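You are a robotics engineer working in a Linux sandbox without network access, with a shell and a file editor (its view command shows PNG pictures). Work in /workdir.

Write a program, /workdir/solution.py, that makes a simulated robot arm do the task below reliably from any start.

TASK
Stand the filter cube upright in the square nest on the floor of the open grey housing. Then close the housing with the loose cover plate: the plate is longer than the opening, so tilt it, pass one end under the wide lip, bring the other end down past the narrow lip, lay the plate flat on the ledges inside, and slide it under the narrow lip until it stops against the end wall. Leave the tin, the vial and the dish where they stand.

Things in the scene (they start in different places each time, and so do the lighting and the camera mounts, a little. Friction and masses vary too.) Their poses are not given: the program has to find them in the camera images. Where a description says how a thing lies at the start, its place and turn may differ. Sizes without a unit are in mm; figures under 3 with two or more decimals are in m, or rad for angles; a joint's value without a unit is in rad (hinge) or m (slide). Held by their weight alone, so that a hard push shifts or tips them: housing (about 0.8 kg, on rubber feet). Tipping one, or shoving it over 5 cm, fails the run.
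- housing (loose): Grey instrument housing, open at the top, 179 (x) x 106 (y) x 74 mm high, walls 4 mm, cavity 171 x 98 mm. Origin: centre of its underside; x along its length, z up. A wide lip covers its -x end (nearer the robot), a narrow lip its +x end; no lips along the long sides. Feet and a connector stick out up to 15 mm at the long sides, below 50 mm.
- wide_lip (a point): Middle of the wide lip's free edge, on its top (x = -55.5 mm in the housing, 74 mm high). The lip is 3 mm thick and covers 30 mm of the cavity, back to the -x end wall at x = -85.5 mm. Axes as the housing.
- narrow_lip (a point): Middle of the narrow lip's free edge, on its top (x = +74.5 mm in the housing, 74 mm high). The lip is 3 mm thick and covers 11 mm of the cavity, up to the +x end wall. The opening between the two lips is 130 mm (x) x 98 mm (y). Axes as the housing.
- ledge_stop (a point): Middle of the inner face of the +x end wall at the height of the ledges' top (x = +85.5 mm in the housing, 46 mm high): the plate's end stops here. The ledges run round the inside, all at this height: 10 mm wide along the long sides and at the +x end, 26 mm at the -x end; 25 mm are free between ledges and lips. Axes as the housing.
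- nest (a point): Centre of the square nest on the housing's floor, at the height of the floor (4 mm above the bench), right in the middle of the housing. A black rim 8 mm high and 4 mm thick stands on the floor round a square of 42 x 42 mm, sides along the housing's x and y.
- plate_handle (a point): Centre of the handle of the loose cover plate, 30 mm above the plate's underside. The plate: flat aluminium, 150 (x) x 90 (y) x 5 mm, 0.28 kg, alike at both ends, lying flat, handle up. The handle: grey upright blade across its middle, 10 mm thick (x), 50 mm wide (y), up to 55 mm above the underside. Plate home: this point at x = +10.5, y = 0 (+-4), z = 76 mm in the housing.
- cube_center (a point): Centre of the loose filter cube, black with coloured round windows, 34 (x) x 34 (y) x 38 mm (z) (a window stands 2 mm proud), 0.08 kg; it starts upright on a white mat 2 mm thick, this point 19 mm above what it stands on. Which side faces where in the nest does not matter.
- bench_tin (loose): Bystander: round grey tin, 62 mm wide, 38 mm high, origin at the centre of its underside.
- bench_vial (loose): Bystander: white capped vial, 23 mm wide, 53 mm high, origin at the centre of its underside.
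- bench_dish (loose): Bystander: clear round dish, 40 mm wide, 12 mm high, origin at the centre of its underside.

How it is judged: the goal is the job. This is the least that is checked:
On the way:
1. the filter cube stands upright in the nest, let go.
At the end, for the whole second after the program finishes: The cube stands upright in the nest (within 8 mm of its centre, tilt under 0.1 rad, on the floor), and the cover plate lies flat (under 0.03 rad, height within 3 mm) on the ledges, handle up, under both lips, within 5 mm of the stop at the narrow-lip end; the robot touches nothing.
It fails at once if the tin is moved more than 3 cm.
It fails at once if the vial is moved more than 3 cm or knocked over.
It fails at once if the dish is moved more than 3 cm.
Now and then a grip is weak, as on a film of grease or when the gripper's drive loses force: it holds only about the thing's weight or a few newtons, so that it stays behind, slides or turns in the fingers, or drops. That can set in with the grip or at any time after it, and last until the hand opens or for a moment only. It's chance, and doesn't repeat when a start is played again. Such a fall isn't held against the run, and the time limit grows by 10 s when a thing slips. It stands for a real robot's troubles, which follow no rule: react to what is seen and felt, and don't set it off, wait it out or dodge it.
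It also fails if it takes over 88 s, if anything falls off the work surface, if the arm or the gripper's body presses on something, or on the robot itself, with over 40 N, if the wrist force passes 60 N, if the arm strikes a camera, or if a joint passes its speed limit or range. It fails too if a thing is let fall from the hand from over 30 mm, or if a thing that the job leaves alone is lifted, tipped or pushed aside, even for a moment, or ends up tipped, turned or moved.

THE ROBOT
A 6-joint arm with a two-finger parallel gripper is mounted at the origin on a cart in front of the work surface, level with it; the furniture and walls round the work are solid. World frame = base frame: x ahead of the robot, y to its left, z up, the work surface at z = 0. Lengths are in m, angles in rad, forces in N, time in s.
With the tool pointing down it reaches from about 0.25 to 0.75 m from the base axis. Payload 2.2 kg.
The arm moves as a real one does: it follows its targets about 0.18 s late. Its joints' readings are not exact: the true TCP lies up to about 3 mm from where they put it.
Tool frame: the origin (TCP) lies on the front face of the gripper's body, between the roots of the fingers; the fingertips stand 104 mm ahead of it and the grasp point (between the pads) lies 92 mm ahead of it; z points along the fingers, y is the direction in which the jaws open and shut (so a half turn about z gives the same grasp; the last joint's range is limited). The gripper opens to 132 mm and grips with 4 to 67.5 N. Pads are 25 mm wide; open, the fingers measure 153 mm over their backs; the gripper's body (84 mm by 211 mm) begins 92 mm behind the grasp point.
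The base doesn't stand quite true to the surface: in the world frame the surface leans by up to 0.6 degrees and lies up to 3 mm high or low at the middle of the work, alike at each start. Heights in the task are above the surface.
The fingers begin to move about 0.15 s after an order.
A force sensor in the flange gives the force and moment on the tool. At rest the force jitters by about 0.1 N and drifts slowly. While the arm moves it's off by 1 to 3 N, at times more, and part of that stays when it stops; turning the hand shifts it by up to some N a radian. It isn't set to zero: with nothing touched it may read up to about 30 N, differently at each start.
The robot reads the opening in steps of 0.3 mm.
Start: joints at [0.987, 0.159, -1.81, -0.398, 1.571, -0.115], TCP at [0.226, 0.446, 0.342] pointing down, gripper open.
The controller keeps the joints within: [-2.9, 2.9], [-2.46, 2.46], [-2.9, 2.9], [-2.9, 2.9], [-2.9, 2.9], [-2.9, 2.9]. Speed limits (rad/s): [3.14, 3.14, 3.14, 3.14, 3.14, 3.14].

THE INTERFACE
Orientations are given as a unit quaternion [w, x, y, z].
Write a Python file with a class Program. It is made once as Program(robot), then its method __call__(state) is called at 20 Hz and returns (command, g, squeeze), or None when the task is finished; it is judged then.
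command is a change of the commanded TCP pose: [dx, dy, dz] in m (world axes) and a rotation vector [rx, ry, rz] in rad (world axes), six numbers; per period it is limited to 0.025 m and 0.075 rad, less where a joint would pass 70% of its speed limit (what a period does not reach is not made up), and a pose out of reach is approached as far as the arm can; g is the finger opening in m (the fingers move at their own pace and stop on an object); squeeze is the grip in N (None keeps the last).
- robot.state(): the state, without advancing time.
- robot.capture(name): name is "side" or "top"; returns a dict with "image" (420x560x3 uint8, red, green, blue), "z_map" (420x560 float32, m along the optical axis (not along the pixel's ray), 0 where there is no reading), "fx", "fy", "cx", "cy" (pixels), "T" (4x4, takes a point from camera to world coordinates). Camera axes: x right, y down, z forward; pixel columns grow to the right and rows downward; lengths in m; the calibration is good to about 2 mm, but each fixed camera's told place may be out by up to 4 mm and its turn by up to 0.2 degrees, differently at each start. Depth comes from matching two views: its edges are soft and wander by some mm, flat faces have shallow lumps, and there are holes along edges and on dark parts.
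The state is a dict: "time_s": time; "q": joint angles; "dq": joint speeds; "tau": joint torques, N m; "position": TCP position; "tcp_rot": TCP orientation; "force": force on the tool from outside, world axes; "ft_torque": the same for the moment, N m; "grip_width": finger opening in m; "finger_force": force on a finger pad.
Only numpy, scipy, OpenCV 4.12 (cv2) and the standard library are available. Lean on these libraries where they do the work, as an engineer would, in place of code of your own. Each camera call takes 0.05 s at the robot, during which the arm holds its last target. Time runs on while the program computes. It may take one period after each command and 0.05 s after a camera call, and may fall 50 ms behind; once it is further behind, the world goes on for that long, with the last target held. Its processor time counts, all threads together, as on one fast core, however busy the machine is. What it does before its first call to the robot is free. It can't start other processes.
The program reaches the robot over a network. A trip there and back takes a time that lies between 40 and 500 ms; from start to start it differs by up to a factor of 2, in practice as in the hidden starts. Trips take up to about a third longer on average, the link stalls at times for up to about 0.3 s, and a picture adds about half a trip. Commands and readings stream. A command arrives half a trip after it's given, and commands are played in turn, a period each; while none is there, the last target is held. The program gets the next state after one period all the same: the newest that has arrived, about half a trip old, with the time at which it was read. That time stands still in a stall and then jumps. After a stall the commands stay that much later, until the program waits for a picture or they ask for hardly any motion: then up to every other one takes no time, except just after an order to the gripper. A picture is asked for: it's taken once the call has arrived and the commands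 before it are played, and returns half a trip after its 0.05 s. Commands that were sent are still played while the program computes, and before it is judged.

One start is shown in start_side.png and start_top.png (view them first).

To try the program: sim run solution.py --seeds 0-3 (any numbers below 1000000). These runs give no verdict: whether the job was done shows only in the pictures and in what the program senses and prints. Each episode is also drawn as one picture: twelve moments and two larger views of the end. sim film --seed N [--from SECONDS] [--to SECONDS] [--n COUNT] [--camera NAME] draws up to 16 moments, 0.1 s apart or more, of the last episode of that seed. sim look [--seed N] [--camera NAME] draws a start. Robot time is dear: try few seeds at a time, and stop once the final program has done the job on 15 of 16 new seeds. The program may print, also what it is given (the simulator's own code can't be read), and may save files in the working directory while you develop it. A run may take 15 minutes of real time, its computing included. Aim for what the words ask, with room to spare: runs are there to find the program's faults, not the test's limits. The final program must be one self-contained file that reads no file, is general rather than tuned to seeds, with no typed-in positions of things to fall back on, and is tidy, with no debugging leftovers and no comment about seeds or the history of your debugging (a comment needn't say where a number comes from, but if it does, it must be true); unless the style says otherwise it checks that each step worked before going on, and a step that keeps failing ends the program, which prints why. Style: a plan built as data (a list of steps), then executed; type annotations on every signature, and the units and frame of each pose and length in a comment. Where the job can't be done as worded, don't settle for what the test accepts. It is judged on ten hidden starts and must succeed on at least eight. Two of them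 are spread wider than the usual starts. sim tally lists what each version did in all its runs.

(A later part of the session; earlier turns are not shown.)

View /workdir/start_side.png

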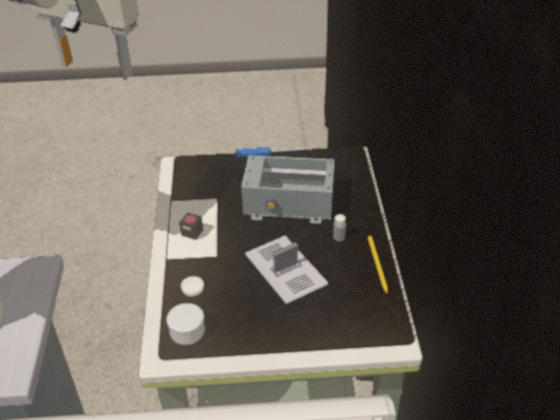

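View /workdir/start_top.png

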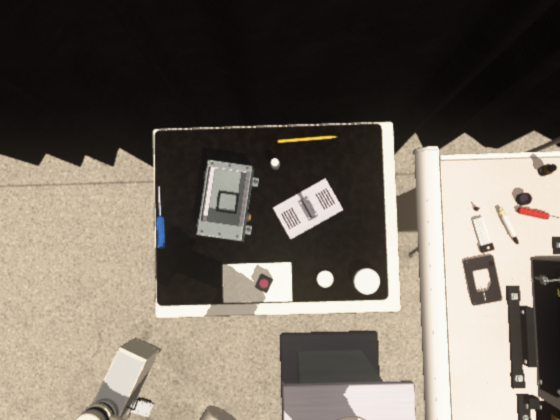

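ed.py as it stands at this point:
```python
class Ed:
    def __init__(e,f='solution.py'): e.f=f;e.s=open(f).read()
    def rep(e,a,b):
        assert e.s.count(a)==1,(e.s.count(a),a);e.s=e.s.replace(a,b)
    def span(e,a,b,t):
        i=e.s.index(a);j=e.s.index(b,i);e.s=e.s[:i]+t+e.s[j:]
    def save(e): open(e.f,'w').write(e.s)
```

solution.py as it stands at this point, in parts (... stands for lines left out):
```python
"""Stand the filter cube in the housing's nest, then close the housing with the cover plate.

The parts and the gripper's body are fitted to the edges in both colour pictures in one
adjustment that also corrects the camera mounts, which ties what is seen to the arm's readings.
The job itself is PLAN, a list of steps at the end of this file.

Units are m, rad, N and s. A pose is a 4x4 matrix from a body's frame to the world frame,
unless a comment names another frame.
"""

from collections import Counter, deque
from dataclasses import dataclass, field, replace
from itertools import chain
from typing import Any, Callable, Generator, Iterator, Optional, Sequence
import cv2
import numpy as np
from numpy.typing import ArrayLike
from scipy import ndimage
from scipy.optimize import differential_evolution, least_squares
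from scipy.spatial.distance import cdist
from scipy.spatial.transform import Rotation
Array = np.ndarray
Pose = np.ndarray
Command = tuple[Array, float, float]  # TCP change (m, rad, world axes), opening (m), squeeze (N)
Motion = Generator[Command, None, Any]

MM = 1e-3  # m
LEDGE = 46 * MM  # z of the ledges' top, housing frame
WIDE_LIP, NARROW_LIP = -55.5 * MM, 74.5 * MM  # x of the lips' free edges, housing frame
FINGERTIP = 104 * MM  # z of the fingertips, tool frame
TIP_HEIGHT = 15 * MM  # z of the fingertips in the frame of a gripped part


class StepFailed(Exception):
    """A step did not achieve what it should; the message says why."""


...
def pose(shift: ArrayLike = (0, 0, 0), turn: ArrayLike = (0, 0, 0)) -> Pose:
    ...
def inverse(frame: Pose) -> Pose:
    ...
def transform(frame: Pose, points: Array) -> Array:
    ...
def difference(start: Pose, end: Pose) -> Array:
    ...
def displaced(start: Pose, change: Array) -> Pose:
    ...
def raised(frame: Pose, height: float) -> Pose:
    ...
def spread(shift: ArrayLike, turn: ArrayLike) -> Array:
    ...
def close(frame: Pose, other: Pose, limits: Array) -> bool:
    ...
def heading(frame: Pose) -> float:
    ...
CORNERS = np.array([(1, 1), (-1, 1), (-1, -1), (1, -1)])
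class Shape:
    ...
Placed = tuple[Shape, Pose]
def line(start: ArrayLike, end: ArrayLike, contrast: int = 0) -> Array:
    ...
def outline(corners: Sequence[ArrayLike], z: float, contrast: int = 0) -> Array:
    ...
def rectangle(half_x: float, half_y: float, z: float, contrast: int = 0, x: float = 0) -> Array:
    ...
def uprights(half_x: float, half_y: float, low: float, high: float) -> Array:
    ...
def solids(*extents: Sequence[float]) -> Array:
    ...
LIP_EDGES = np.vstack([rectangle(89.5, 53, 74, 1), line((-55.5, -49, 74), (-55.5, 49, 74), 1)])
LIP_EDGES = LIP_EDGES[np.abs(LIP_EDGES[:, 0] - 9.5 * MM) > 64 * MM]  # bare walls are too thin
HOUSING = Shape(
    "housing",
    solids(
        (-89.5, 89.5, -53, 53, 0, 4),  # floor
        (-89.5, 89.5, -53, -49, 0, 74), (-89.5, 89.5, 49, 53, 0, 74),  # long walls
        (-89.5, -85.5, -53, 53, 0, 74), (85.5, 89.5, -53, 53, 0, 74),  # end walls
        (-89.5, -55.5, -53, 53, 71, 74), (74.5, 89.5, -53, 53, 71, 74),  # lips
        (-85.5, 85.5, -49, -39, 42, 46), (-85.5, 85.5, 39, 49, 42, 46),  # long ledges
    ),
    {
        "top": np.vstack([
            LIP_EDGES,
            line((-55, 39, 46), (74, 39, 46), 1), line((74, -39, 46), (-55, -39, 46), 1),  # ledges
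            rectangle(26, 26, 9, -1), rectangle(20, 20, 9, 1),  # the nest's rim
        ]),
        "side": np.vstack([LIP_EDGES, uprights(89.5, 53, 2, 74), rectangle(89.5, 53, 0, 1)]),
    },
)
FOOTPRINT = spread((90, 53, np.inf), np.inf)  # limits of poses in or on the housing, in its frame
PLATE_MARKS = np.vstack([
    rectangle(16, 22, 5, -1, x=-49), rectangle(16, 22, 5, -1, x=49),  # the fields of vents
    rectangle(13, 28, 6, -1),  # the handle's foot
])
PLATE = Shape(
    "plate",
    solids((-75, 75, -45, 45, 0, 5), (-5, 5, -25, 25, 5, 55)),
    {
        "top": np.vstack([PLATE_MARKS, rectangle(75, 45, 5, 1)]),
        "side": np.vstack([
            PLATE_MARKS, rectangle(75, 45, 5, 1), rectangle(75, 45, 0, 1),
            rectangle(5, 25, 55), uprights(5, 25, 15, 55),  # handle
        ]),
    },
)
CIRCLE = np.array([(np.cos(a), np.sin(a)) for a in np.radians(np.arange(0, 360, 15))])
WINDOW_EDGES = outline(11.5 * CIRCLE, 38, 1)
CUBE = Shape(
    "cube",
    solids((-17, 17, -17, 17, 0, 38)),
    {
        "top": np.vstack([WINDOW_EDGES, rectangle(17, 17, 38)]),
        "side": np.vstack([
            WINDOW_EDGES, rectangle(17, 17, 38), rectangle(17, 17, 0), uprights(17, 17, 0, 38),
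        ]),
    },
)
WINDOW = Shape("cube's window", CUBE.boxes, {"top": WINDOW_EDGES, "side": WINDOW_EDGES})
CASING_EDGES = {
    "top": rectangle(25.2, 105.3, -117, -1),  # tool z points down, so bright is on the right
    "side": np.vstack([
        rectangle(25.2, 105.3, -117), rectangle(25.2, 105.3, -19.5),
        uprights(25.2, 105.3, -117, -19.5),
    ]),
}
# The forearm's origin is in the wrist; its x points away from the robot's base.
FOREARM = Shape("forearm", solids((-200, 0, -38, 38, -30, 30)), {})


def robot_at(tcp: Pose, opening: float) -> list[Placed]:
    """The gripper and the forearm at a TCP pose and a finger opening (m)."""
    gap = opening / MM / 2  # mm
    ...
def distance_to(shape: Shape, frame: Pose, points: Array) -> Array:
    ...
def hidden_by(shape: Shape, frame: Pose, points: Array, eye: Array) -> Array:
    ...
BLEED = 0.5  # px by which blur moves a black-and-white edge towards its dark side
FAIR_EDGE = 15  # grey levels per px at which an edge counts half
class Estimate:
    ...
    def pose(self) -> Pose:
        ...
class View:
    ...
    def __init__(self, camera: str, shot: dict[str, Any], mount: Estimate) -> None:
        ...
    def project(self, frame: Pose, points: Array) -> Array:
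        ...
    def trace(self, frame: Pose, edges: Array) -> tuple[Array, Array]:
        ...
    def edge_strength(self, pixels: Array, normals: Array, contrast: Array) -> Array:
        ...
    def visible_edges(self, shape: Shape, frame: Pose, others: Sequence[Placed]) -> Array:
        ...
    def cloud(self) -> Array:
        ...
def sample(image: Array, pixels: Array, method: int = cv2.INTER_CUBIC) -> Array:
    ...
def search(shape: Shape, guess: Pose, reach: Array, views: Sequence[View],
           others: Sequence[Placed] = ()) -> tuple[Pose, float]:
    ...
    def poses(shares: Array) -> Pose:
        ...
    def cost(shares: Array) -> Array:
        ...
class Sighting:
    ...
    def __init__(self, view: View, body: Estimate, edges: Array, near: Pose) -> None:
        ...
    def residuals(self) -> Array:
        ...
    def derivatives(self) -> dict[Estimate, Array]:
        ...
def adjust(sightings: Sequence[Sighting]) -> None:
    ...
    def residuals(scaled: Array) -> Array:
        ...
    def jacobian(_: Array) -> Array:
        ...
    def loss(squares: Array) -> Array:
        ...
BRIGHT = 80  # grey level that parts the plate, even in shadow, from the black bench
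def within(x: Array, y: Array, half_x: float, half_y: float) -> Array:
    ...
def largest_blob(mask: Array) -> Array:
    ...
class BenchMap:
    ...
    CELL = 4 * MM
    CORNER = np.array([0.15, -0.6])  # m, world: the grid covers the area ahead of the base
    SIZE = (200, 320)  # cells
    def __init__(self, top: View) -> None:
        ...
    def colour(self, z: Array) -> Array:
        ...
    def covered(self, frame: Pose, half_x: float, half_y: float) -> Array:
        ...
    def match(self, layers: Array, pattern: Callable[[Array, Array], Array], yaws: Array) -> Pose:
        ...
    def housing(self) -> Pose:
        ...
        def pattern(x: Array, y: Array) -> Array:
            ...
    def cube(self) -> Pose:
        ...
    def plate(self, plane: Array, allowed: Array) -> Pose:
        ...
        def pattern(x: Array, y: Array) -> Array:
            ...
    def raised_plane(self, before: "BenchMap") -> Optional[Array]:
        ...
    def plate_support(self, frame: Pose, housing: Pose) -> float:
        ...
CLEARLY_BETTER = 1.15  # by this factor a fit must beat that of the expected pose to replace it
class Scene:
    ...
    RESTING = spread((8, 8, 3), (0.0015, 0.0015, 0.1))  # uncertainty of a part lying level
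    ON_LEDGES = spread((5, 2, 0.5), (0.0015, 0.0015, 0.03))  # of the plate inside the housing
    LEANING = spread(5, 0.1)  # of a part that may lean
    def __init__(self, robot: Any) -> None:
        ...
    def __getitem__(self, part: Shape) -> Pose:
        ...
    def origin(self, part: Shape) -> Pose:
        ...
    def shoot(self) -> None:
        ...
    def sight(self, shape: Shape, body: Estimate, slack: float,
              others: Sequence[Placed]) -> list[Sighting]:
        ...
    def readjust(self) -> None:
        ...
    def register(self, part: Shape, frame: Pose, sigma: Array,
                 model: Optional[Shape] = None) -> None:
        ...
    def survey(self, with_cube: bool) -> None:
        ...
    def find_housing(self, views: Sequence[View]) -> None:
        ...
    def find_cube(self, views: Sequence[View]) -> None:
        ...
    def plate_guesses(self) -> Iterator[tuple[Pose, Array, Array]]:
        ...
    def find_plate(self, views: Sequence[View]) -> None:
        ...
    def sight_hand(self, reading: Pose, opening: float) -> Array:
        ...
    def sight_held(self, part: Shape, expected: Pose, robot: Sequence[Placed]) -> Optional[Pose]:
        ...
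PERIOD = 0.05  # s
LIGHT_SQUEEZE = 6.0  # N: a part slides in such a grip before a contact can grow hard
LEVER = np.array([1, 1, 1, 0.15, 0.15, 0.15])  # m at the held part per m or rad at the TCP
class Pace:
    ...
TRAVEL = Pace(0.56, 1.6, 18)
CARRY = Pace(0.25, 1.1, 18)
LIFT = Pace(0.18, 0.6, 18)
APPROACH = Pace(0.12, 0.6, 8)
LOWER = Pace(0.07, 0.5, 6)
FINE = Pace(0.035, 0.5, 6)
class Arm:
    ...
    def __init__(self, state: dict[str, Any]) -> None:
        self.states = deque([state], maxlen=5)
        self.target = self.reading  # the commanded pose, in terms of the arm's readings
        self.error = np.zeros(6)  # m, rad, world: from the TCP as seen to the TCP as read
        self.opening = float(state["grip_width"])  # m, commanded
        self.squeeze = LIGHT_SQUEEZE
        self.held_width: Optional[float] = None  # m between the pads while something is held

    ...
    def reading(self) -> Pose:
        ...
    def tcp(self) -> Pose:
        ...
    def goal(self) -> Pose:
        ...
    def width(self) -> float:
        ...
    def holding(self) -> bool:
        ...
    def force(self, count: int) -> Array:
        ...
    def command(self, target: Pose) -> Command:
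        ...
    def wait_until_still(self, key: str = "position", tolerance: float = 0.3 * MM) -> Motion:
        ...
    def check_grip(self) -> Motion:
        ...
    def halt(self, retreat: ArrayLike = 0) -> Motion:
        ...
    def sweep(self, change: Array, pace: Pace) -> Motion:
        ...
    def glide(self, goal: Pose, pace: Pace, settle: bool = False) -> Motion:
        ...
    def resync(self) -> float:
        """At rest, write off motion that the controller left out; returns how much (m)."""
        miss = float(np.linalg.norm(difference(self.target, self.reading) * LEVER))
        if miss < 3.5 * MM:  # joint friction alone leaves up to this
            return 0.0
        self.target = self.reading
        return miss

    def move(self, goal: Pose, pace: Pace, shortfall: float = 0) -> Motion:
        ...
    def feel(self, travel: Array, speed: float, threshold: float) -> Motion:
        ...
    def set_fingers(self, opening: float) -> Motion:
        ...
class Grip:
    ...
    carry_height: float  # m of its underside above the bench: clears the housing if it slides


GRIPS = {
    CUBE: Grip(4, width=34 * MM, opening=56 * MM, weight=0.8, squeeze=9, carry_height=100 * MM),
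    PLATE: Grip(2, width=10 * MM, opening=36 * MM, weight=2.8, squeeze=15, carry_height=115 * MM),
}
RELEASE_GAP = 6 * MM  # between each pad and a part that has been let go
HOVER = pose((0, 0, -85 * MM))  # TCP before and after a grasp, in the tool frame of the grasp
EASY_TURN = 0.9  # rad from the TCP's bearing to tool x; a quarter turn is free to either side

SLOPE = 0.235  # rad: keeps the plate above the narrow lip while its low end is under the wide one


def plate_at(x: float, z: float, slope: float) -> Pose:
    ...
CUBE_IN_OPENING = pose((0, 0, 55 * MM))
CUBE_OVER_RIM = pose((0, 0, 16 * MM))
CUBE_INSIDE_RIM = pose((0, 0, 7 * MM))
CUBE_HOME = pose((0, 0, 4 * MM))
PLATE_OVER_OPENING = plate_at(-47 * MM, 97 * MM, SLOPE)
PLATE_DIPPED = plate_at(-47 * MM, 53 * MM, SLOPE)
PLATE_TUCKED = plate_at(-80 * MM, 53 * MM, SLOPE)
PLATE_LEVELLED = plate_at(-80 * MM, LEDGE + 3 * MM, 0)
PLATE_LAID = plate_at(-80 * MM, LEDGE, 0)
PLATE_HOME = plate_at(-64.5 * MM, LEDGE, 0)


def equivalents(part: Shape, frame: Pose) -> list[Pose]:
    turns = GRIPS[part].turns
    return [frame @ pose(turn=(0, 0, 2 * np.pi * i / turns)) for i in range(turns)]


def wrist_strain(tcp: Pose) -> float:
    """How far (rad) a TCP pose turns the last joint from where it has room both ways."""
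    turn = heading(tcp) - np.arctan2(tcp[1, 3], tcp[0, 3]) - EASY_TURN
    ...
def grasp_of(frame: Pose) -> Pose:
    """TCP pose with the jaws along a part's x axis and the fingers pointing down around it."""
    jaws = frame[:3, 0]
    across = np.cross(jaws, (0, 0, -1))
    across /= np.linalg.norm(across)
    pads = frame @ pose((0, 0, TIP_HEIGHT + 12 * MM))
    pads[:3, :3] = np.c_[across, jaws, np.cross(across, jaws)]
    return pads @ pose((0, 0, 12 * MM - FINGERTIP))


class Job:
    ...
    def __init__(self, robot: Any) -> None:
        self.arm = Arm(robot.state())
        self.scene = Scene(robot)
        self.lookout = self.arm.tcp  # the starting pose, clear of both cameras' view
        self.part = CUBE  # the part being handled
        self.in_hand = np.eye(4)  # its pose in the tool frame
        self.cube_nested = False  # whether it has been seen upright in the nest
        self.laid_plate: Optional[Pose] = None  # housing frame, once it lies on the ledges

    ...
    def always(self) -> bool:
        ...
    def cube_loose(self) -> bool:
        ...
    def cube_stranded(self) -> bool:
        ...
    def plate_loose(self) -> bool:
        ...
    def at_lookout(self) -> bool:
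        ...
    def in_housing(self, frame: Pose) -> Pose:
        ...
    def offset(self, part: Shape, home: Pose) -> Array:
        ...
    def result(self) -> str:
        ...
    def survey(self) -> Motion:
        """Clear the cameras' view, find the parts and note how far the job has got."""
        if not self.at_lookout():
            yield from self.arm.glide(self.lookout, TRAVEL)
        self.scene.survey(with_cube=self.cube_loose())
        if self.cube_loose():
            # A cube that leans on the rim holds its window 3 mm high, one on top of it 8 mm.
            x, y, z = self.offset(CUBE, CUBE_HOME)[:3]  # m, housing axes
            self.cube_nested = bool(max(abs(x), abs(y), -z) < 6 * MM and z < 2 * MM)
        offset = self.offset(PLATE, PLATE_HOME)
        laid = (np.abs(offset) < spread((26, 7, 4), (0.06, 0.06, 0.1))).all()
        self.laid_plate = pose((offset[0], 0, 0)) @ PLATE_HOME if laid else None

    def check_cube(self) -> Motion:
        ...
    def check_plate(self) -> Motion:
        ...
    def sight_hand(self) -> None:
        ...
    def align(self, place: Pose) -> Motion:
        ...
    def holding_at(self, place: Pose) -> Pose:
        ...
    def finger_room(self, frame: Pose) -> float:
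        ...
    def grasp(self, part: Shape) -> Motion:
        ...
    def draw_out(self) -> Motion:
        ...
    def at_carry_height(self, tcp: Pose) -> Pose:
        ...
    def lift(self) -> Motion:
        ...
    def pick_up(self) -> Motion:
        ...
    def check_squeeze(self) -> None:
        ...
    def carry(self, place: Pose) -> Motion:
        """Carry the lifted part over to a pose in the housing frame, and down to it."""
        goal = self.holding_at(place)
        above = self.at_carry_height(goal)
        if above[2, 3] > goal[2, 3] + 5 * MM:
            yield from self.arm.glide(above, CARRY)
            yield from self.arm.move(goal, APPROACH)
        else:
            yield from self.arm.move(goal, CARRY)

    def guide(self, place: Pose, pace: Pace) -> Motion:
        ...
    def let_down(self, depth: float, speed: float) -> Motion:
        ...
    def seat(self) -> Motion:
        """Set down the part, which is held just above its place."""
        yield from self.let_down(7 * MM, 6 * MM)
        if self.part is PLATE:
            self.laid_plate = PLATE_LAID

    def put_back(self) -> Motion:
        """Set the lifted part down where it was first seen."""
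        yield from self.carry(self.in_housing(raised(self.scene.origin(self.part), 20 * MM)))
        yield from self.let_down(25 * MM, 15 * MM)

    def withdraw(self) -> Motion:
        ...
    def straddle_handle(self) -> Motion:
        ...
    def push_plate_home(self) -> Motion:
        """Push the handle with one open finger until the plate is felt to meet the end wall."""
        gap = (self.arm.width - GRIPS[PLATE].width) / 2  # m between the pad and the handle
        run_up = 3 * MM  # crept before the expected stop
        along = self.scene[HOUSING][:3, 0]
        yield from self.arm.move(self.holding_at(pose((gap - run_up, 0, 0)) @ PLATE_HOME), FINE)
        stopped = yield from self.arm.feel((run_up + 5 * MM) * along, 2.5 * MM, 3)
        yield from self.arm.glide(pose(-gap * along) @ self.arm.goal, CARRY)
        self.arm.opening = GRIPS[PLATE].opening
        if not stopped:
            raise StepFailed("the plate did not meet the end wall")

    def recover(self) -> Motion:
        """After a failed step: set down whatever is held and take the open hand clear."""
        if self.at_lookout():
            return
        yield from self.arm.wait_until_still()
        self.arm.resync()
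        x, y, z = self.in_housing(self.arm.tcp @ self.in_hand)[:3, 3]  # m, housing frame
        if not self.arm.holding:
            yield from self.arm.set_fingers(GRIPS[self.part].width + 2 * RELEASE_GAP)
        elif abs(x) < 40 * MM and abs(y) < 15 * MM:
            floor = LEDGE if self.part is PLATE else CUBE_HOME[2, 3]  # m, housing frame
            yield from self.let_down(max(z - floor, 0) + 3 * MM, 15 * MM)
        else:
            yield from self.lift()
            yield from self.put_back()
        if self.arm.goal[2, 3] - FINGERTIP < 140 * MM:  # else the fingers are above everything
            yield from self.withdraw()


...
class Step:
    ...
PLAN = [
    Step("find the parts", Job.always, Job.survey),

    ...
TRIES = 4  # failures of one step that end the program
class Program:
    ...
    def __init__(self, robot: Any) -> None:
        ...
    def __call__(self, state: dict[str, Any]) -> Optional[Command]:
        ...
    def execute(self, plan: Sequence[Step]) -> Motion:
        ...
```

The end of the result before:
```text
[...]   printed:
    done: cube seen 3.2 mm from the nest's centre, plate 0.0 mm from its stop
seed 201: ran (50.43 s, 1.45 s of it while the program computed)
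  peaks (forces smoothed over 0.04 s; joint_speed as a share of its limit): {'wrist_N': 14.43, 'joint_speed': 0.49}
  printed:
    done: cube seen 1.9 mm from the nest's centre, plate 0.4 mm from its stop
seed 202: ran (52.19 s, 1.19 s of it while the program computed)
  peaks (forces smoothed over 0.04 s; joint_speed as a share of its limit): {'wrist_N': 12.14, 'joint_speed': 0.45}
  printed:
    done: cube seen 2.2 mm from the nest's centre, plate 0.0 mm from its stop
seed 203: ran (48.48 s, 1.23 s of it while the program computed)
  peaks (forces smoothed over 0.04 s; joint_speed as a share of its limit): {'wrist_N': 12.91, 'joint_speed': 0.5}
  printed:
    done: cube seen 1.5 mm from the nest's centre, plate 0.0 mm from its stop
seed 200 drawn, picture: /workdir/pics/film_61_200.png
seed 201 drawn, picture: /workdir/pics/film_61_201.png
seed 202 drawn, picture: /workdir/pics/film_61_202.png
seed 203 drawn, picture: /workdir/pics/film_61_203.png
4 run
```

```bash
cd /workdir; python3 - <<'E'
from ed import Ed
e=Ed()
e.rep("""    pads = frame @ pose((0, 0, TIP_HEIGHT + 12 * MM))
""","""    pads = frame @ pose((0, 0, TIP_HEIGHT + FINGERTIP - GRASP_POINT))  # grasp point, world
""")
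e.rep("pose((0, 0, 12 * MM - FINGERTIP))","pose((0, 0, -GRASP_POINT))")
e.rep("TIP_HEIGHT = 15","GRASP_POINT = 92 * MM  # z of the point between the pads, tool frame\nTIP_HEIGHT = 15")
e.rep("""-> list[Pose]:
    turns""",'''-> list[Pose]:
    """The poses, in the same parent frame, at which a part looks and fits the same."""
    turns''')
e.rep("# The forearm's origin is in the wrist; its x points away from the robot's base.","# In mm; the forearm's origin is in the wrist, and its x points away from the robot's base.")
e.rep("# the starting pose, clear of","# the starting pose (world), clear of")
e.rep("self.let_down(7 * MM, 6 * MM)","self.let_down(depth=7 * MM, speed=6 * MM)  # m, m/s along world -z")
e.rep("""        yield from self.carry(self.in_housing(raised(self.scene.origin(self.part), 20 * MM)))
        yield from self.let_down(25 * MM, 15 * MM)""","""        above = raised(self.scene.origin(self.part), 20 * MM)  # m, world
        yield from self.carry(self.in_housing(above))
        yield from self.let_down(depth=25 * MM, speed=15 * MM)  # m, m/s along world -z""")
e.rep("# crept before the expected stop","# m along housing x, crept before the expected stop")
e.rep("# else the fingers are above everything","# m, world: higher is clear of everything")
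e.rep("# between each pad and a part that has been let go","# m along tool y between each pad and a part that has been let go")
e.rep("# joint friction alone leaves up to this","# m; less than this is put down to joint friction")
e.rep("        offset = self.offset(PLATE, PLATE_HOME)\n","        offset = self.offset(PLATE, PLATE_HOME)  # m, rad, housing axes\n")
e.rep("        self.squeeze = LIGHT_SQUEEZE\n        self.held","        self.squeeze = LIGHT_SQUEEZE  # N, commanded\n        self.held")
e.rep("        goal = self.holding_at(place)\n","        goal = self.holding_at(place)  # TCP, world\n")
e.rep("unless a comment names another frame.","unless a comment names another frame. `spread` takes its shifts in mm.")
e.save()
E
awk 'length>100{print FILENAME": "FNR}' solution.py; md5sum solution.py; sim run solution.py --seeds 300-307 | grep -v -e drawn -e printed: | sed 's/peaks (.*limit)//'
```

```text
c01804e850a21e57c29f259f0d4c1894  solution.py
seed 300: ran (50.94 s, 1.39 s of it while the program computed)
  : {'wrist_N': 12.85, 'joint_speed': 0.45}
    done: cube seen 1.6 mm from the nest's centre, plate 0.0 mm from its stop
seed 301: ran (50.78 s, 1.17 s of it while the program computed)
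  : {'wrist_N': 12.68, 'joint_speed': 0.47}
    done: cube seen 1.7 mm from the nest's centre, plate 0.0 mm from its stop
seed 302: ran (49.98 s, 1.21 s of it while the program computed)
  : {'wrist_N': 10.1, 'joint_speed': 0.42}
    done: cube seen 2.6 mm from the nest's centre, plate 0.0 mm from its stop
seed 303: ran (46.82 s, 1.26 s of it while the program computed)
  : {'wrist_N': 9.83, 'joint_speed': 0.56}
    done: cube seen 1.8 mm from the nest's centre, plate 0.1 mm from its stop
seed 304: ran (51.93 s, 1.48 s of it while the program computed)
  : {'wrist_N': 11.78, 'joint_speed': 0.49}
    done: cube seen 1.2 mm from the nest's centre, plate 0.0 mm from its stop
seed 305: ran (58.45 s, 1.53 s of it while the program computed)
  : {'wrist_N': 10.21, 'joint_speed': 0.42}
    'lift the cube' failed: the part slipped out of the fingers
    done: cube seen 1.1 mm from the nest's centre, plate 0.4 mm from its stop
seed 306: ran (56.93 s, 1.57 s of it while the program computed)
  : {'wrist_N': 9.65, 'joint_speed': 0.52}
    'lift the cube' failed: the part slipped out of the fingers
    done: cube seen 1.5 mm from the nest's centre, plate 0.0 mm from its stop
seed 307: ran (48.36 s, 1.45 s of it while the program computed)
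  : {'wrist_N': 13.99, 'joint_speed': 0.51}
    done: cube seen 1.1 mm from the nest's centre, plate 0.0 mm from its stop
8 run
```

```bash
cd /workdir; md5sum solution.py; if ls pics/film_*_308.png 2>/dev/null; then sim tally; else sim run solution.py --seeds 308-315 | tee final2.txt | grep -v -e drawn -e printed: | sed 's/peaks (.*limit)//'; fi
```

```text
c01804e850a21e57c29f259f0d4c1894  solution.py
seed 308: ran (55.14 s, 1.57 s of it while the program computed)
  : {'wrist_N': 10.57, 'joint_speed': 0.45}
    'lift the cube' failed: the part slipped out of the fingers
    done: cube seen 2.0 mm from the nest's centre, plate 0.3 mm from its stop
seed 309: ran (48.06 s, 1.43 s of it while the program computed)
  : {'wrist_N': 10.29, 'joint_speed': 0.45}
    done: cube seen 2.5 mm from the nest's centre, plate 0.0 mm from its stop
seed 310: ran (58.42 s, 1.79 s of it while the program computed)
  : {'wrist_N': 12.0, 'joint_speed': 0.5}
    'lift the cube' failed: the part slipped out of the fingers
    done: cube seen 1.9 mm from the nest's centre, plate 0.0 mm from its stop
seed 311: ran (60.53 s, 1.48 s of it while the program computed)
  : {'wrist_N': 15.15, 'joint_speed': 0.51}
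    'lift the plate' failed: the part slipped out of the fingers
    done: cube seen 2.4 mm from the nest's centre, plate 0.1 mm from its stop
seed 312: ran (59.22 s, 1.51 s of it while the program computed)
  : {'wrist_N': 10.84, 'joint_speed': 0.56}
    'lift the plate' failed: the part slipped out of the fingers
    done: cube seen 2.4 mm from the nest's centre, plate 0.0 mm from its stop
seed 313: ran (47.33 s, 1.16 s of it while the program computed)
  : {'wrist_N': 12.39, 'joint_speed': 0.47}
    done: cube seen 1.9 mm from the nest's centre, plate 0.0 mm from its stop
seed 314: ran (47.23 s, 1.4 s of it while the program computed)
  : {'wrist_N': 10.74, 'joint_speed': 0.41}
    done: cube seen 2.1 mm from the nest's centre, plate 0.0 mm from its stop
seed 315: ran (56.51 s, 1.93 s of it while the program computed)
  : {'wrist_N': 12.36, 'joint_speed': 0.49}
    'lift the plate' failed: the part slipped out of the fingers
    done: cube seen 1.0 mm from the nest's centre, plate 0.4 mm from its stop
8 run
```

```bash
cd /workdir; python3 - <<'E'
import cv2,glob,numpy as np,ast
A=[];B=[]
for s in range(300,316):
    im=cv2.imread(glob.glob(f'pics/film_*_{s}.png')[0])
    a=np.vstack([cv2.resize(im[790:1030,150:450],(480,384),interpolation=cv2.INTER_CUBIC)]);cv2.putText(a,str(s),(4,16),0,.6,(0,255,255));A.append(a)
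    fr=lambda i:im[225*(i//4)+60:225*(i//4)+200,300*(i%4)+75:300*(i%4)+225]
    b=cv2.resize(np.hstack([fr(0),fr(6),fr(11)]),None,fx=1.1,fy=1.1,interpolation=cv2.INTER_CUBIC);cv2.putText(b,str(s),(4,14),0,.5,(0,0,255));B.append(b)
for n,X in(('v',A),('v2',B)): cv2.imwrite(n+'.png',np.vstack([np.hstack(X[i:i+4]) for i in range(0,16,4)]))
t=ast.parse(open('solution.py').read())
print('unannotated',[f.name for f in ast.walk(t) if isinstance(f,ast.FunctionDef) and (f.returns is None or any(a.annotation is None and a.arg!='self' for a in f.args.args))])
E
grep -nE "seed|open\(|pickle|environ|import os" solution.py; sim tally | tail -25
```

View /workdir/v.png

View /workdir/v2.png

```text
unannotated []
version 1, grab.py: 6 runs, on seeds 0-5; peak wrist force 0 N, highest fall 0 mm, largest shift of a thing to be left alone 0 mm
version 2, exp1.py: 1 runs, on seeds 0; peak wrist force 45 N, highest fall 0 mm, largest shift of a thing to be left alone 0 mm
version 3, dev.py: 1 runs, on seeds 0; peak wrist force 17 N, highest fall 0 mm, largest shift of a thing to be left alone 0 mm
version 4, dev.py: 6 runs, on seeds 1-6; peak wrist force 42 N, highest fall 12 mm, largest shift of a thing to be left alone 0 mm
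version 5, dev.py: 4 runs, on seeds 3-6; peak wrist force 13 N, highest fall 0 mm, largest shift of a thing to be left alone 0 mm
version 6, dev.py: 3 runs, on seeds 0-2; peak wrist force 11 N, highest fall 32 mm, largest shift of a thing to be left alone 0 mm
version 7, grab.py: 30 runs, on seeds 100-129; peak wrist force 0 N, highest fall 0 mm, largest shift of a thing to be left alone 0 mm
version 8, dev.py: 4 runs, on seeds 3-6; peak wrist force 16 N, highest fall 66 mm, largest shift of a thing to be left alone 0 mm
version 9, dev.py: 2 runs, on seeds 105-106; peak wrist force 12 N, highest fall 1 mm, largest shift of a thing to be left alone 0 mm
version 10, solution.py: 4 runs, on seeds 200-203; peak wrist force 14 N, highest fall 0 mm, largest shift of a thing to be left alone 0 mm
version 11, solution.py as it stands: 16 runs, on seeds 300-315; peak wrist force 15 N, highest fall 1 mm, largest shift of a thing to be left alone 0 mm
```

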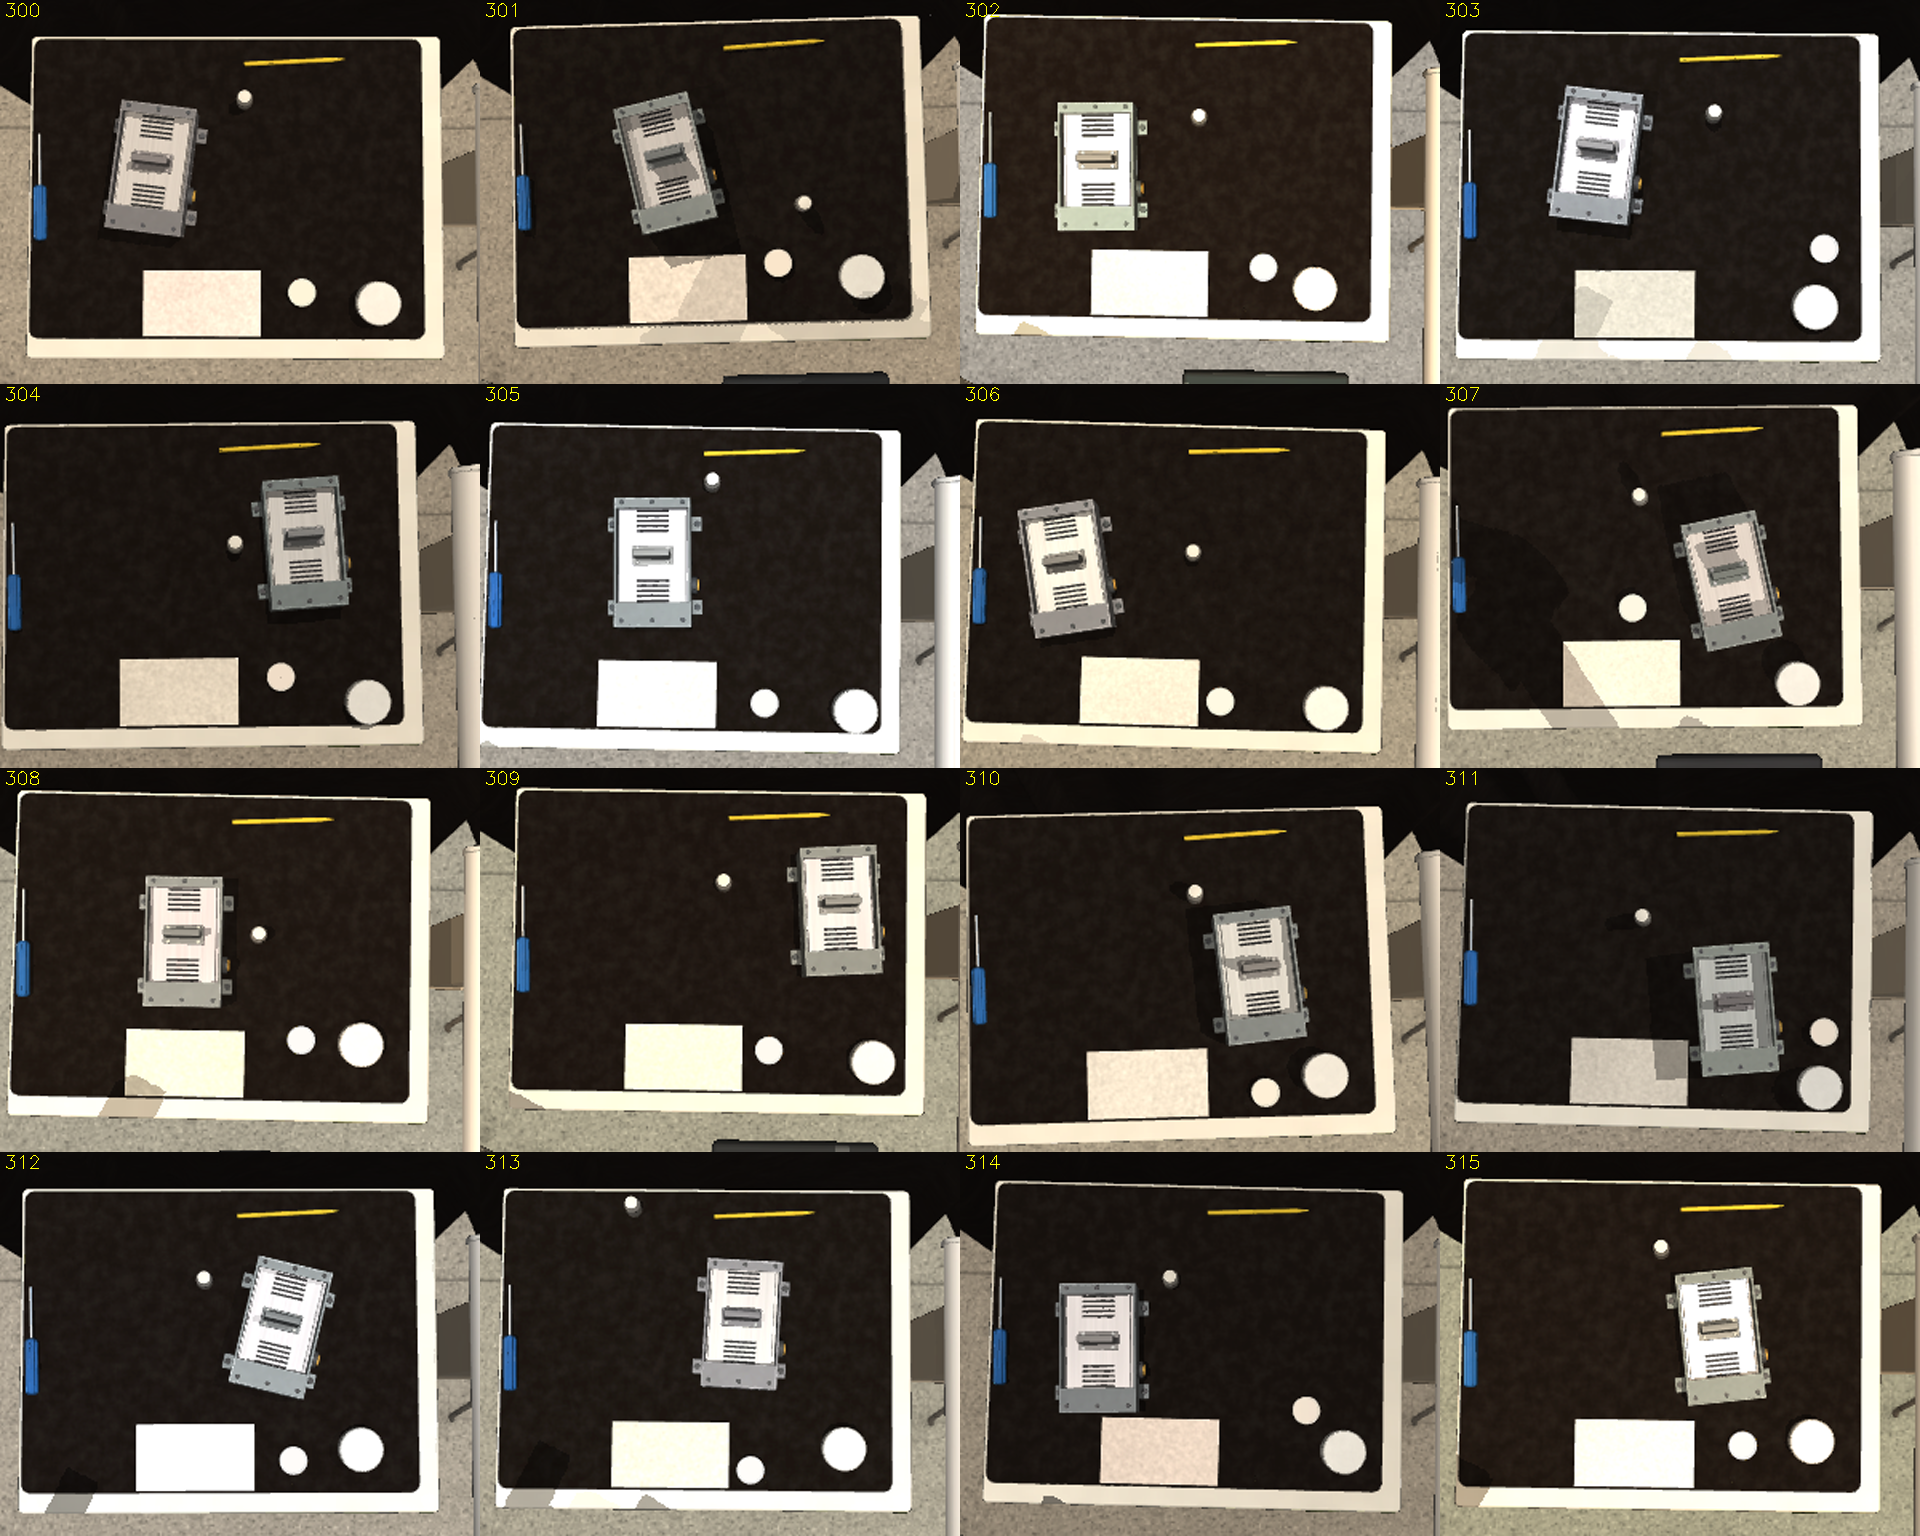

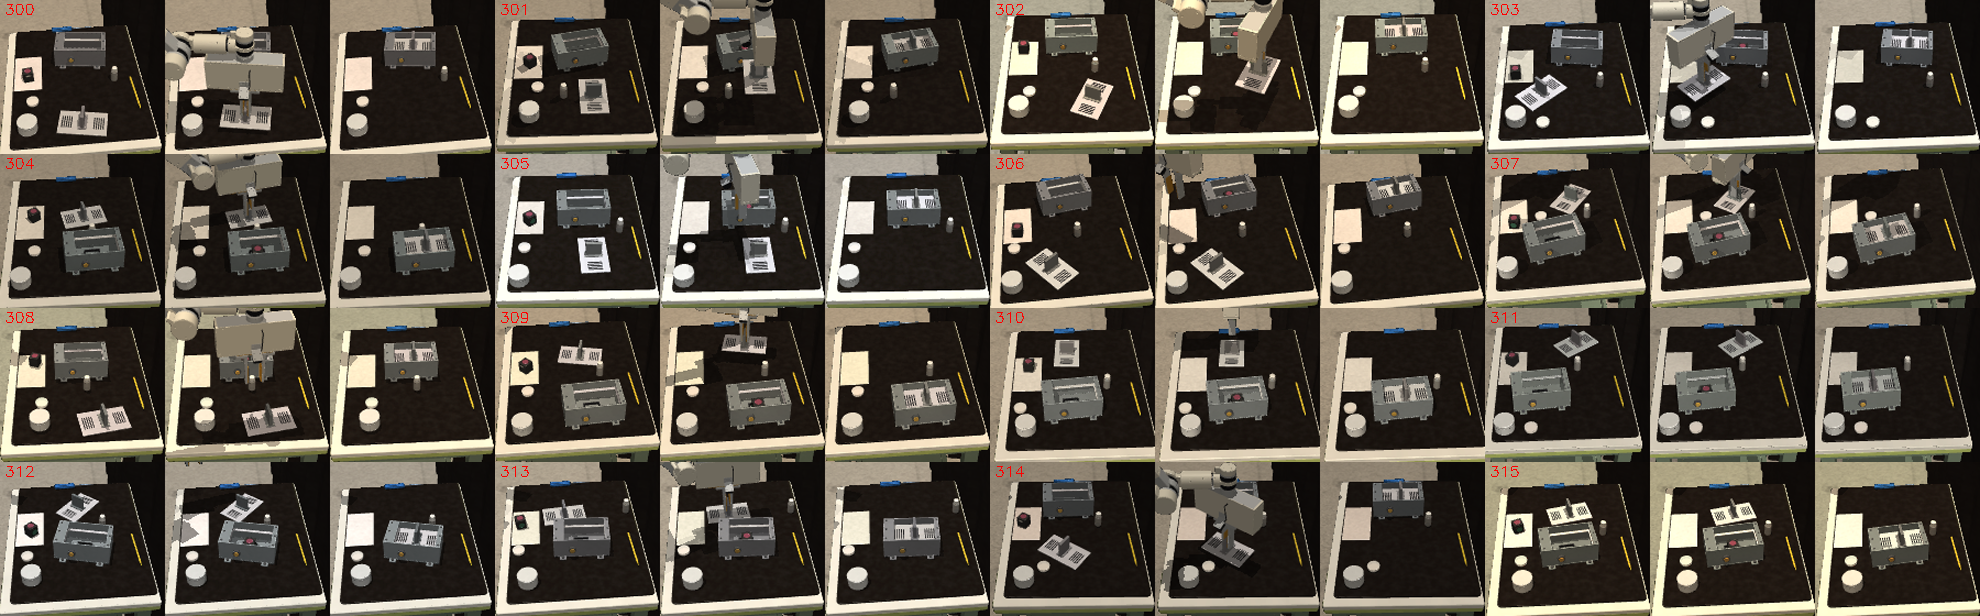

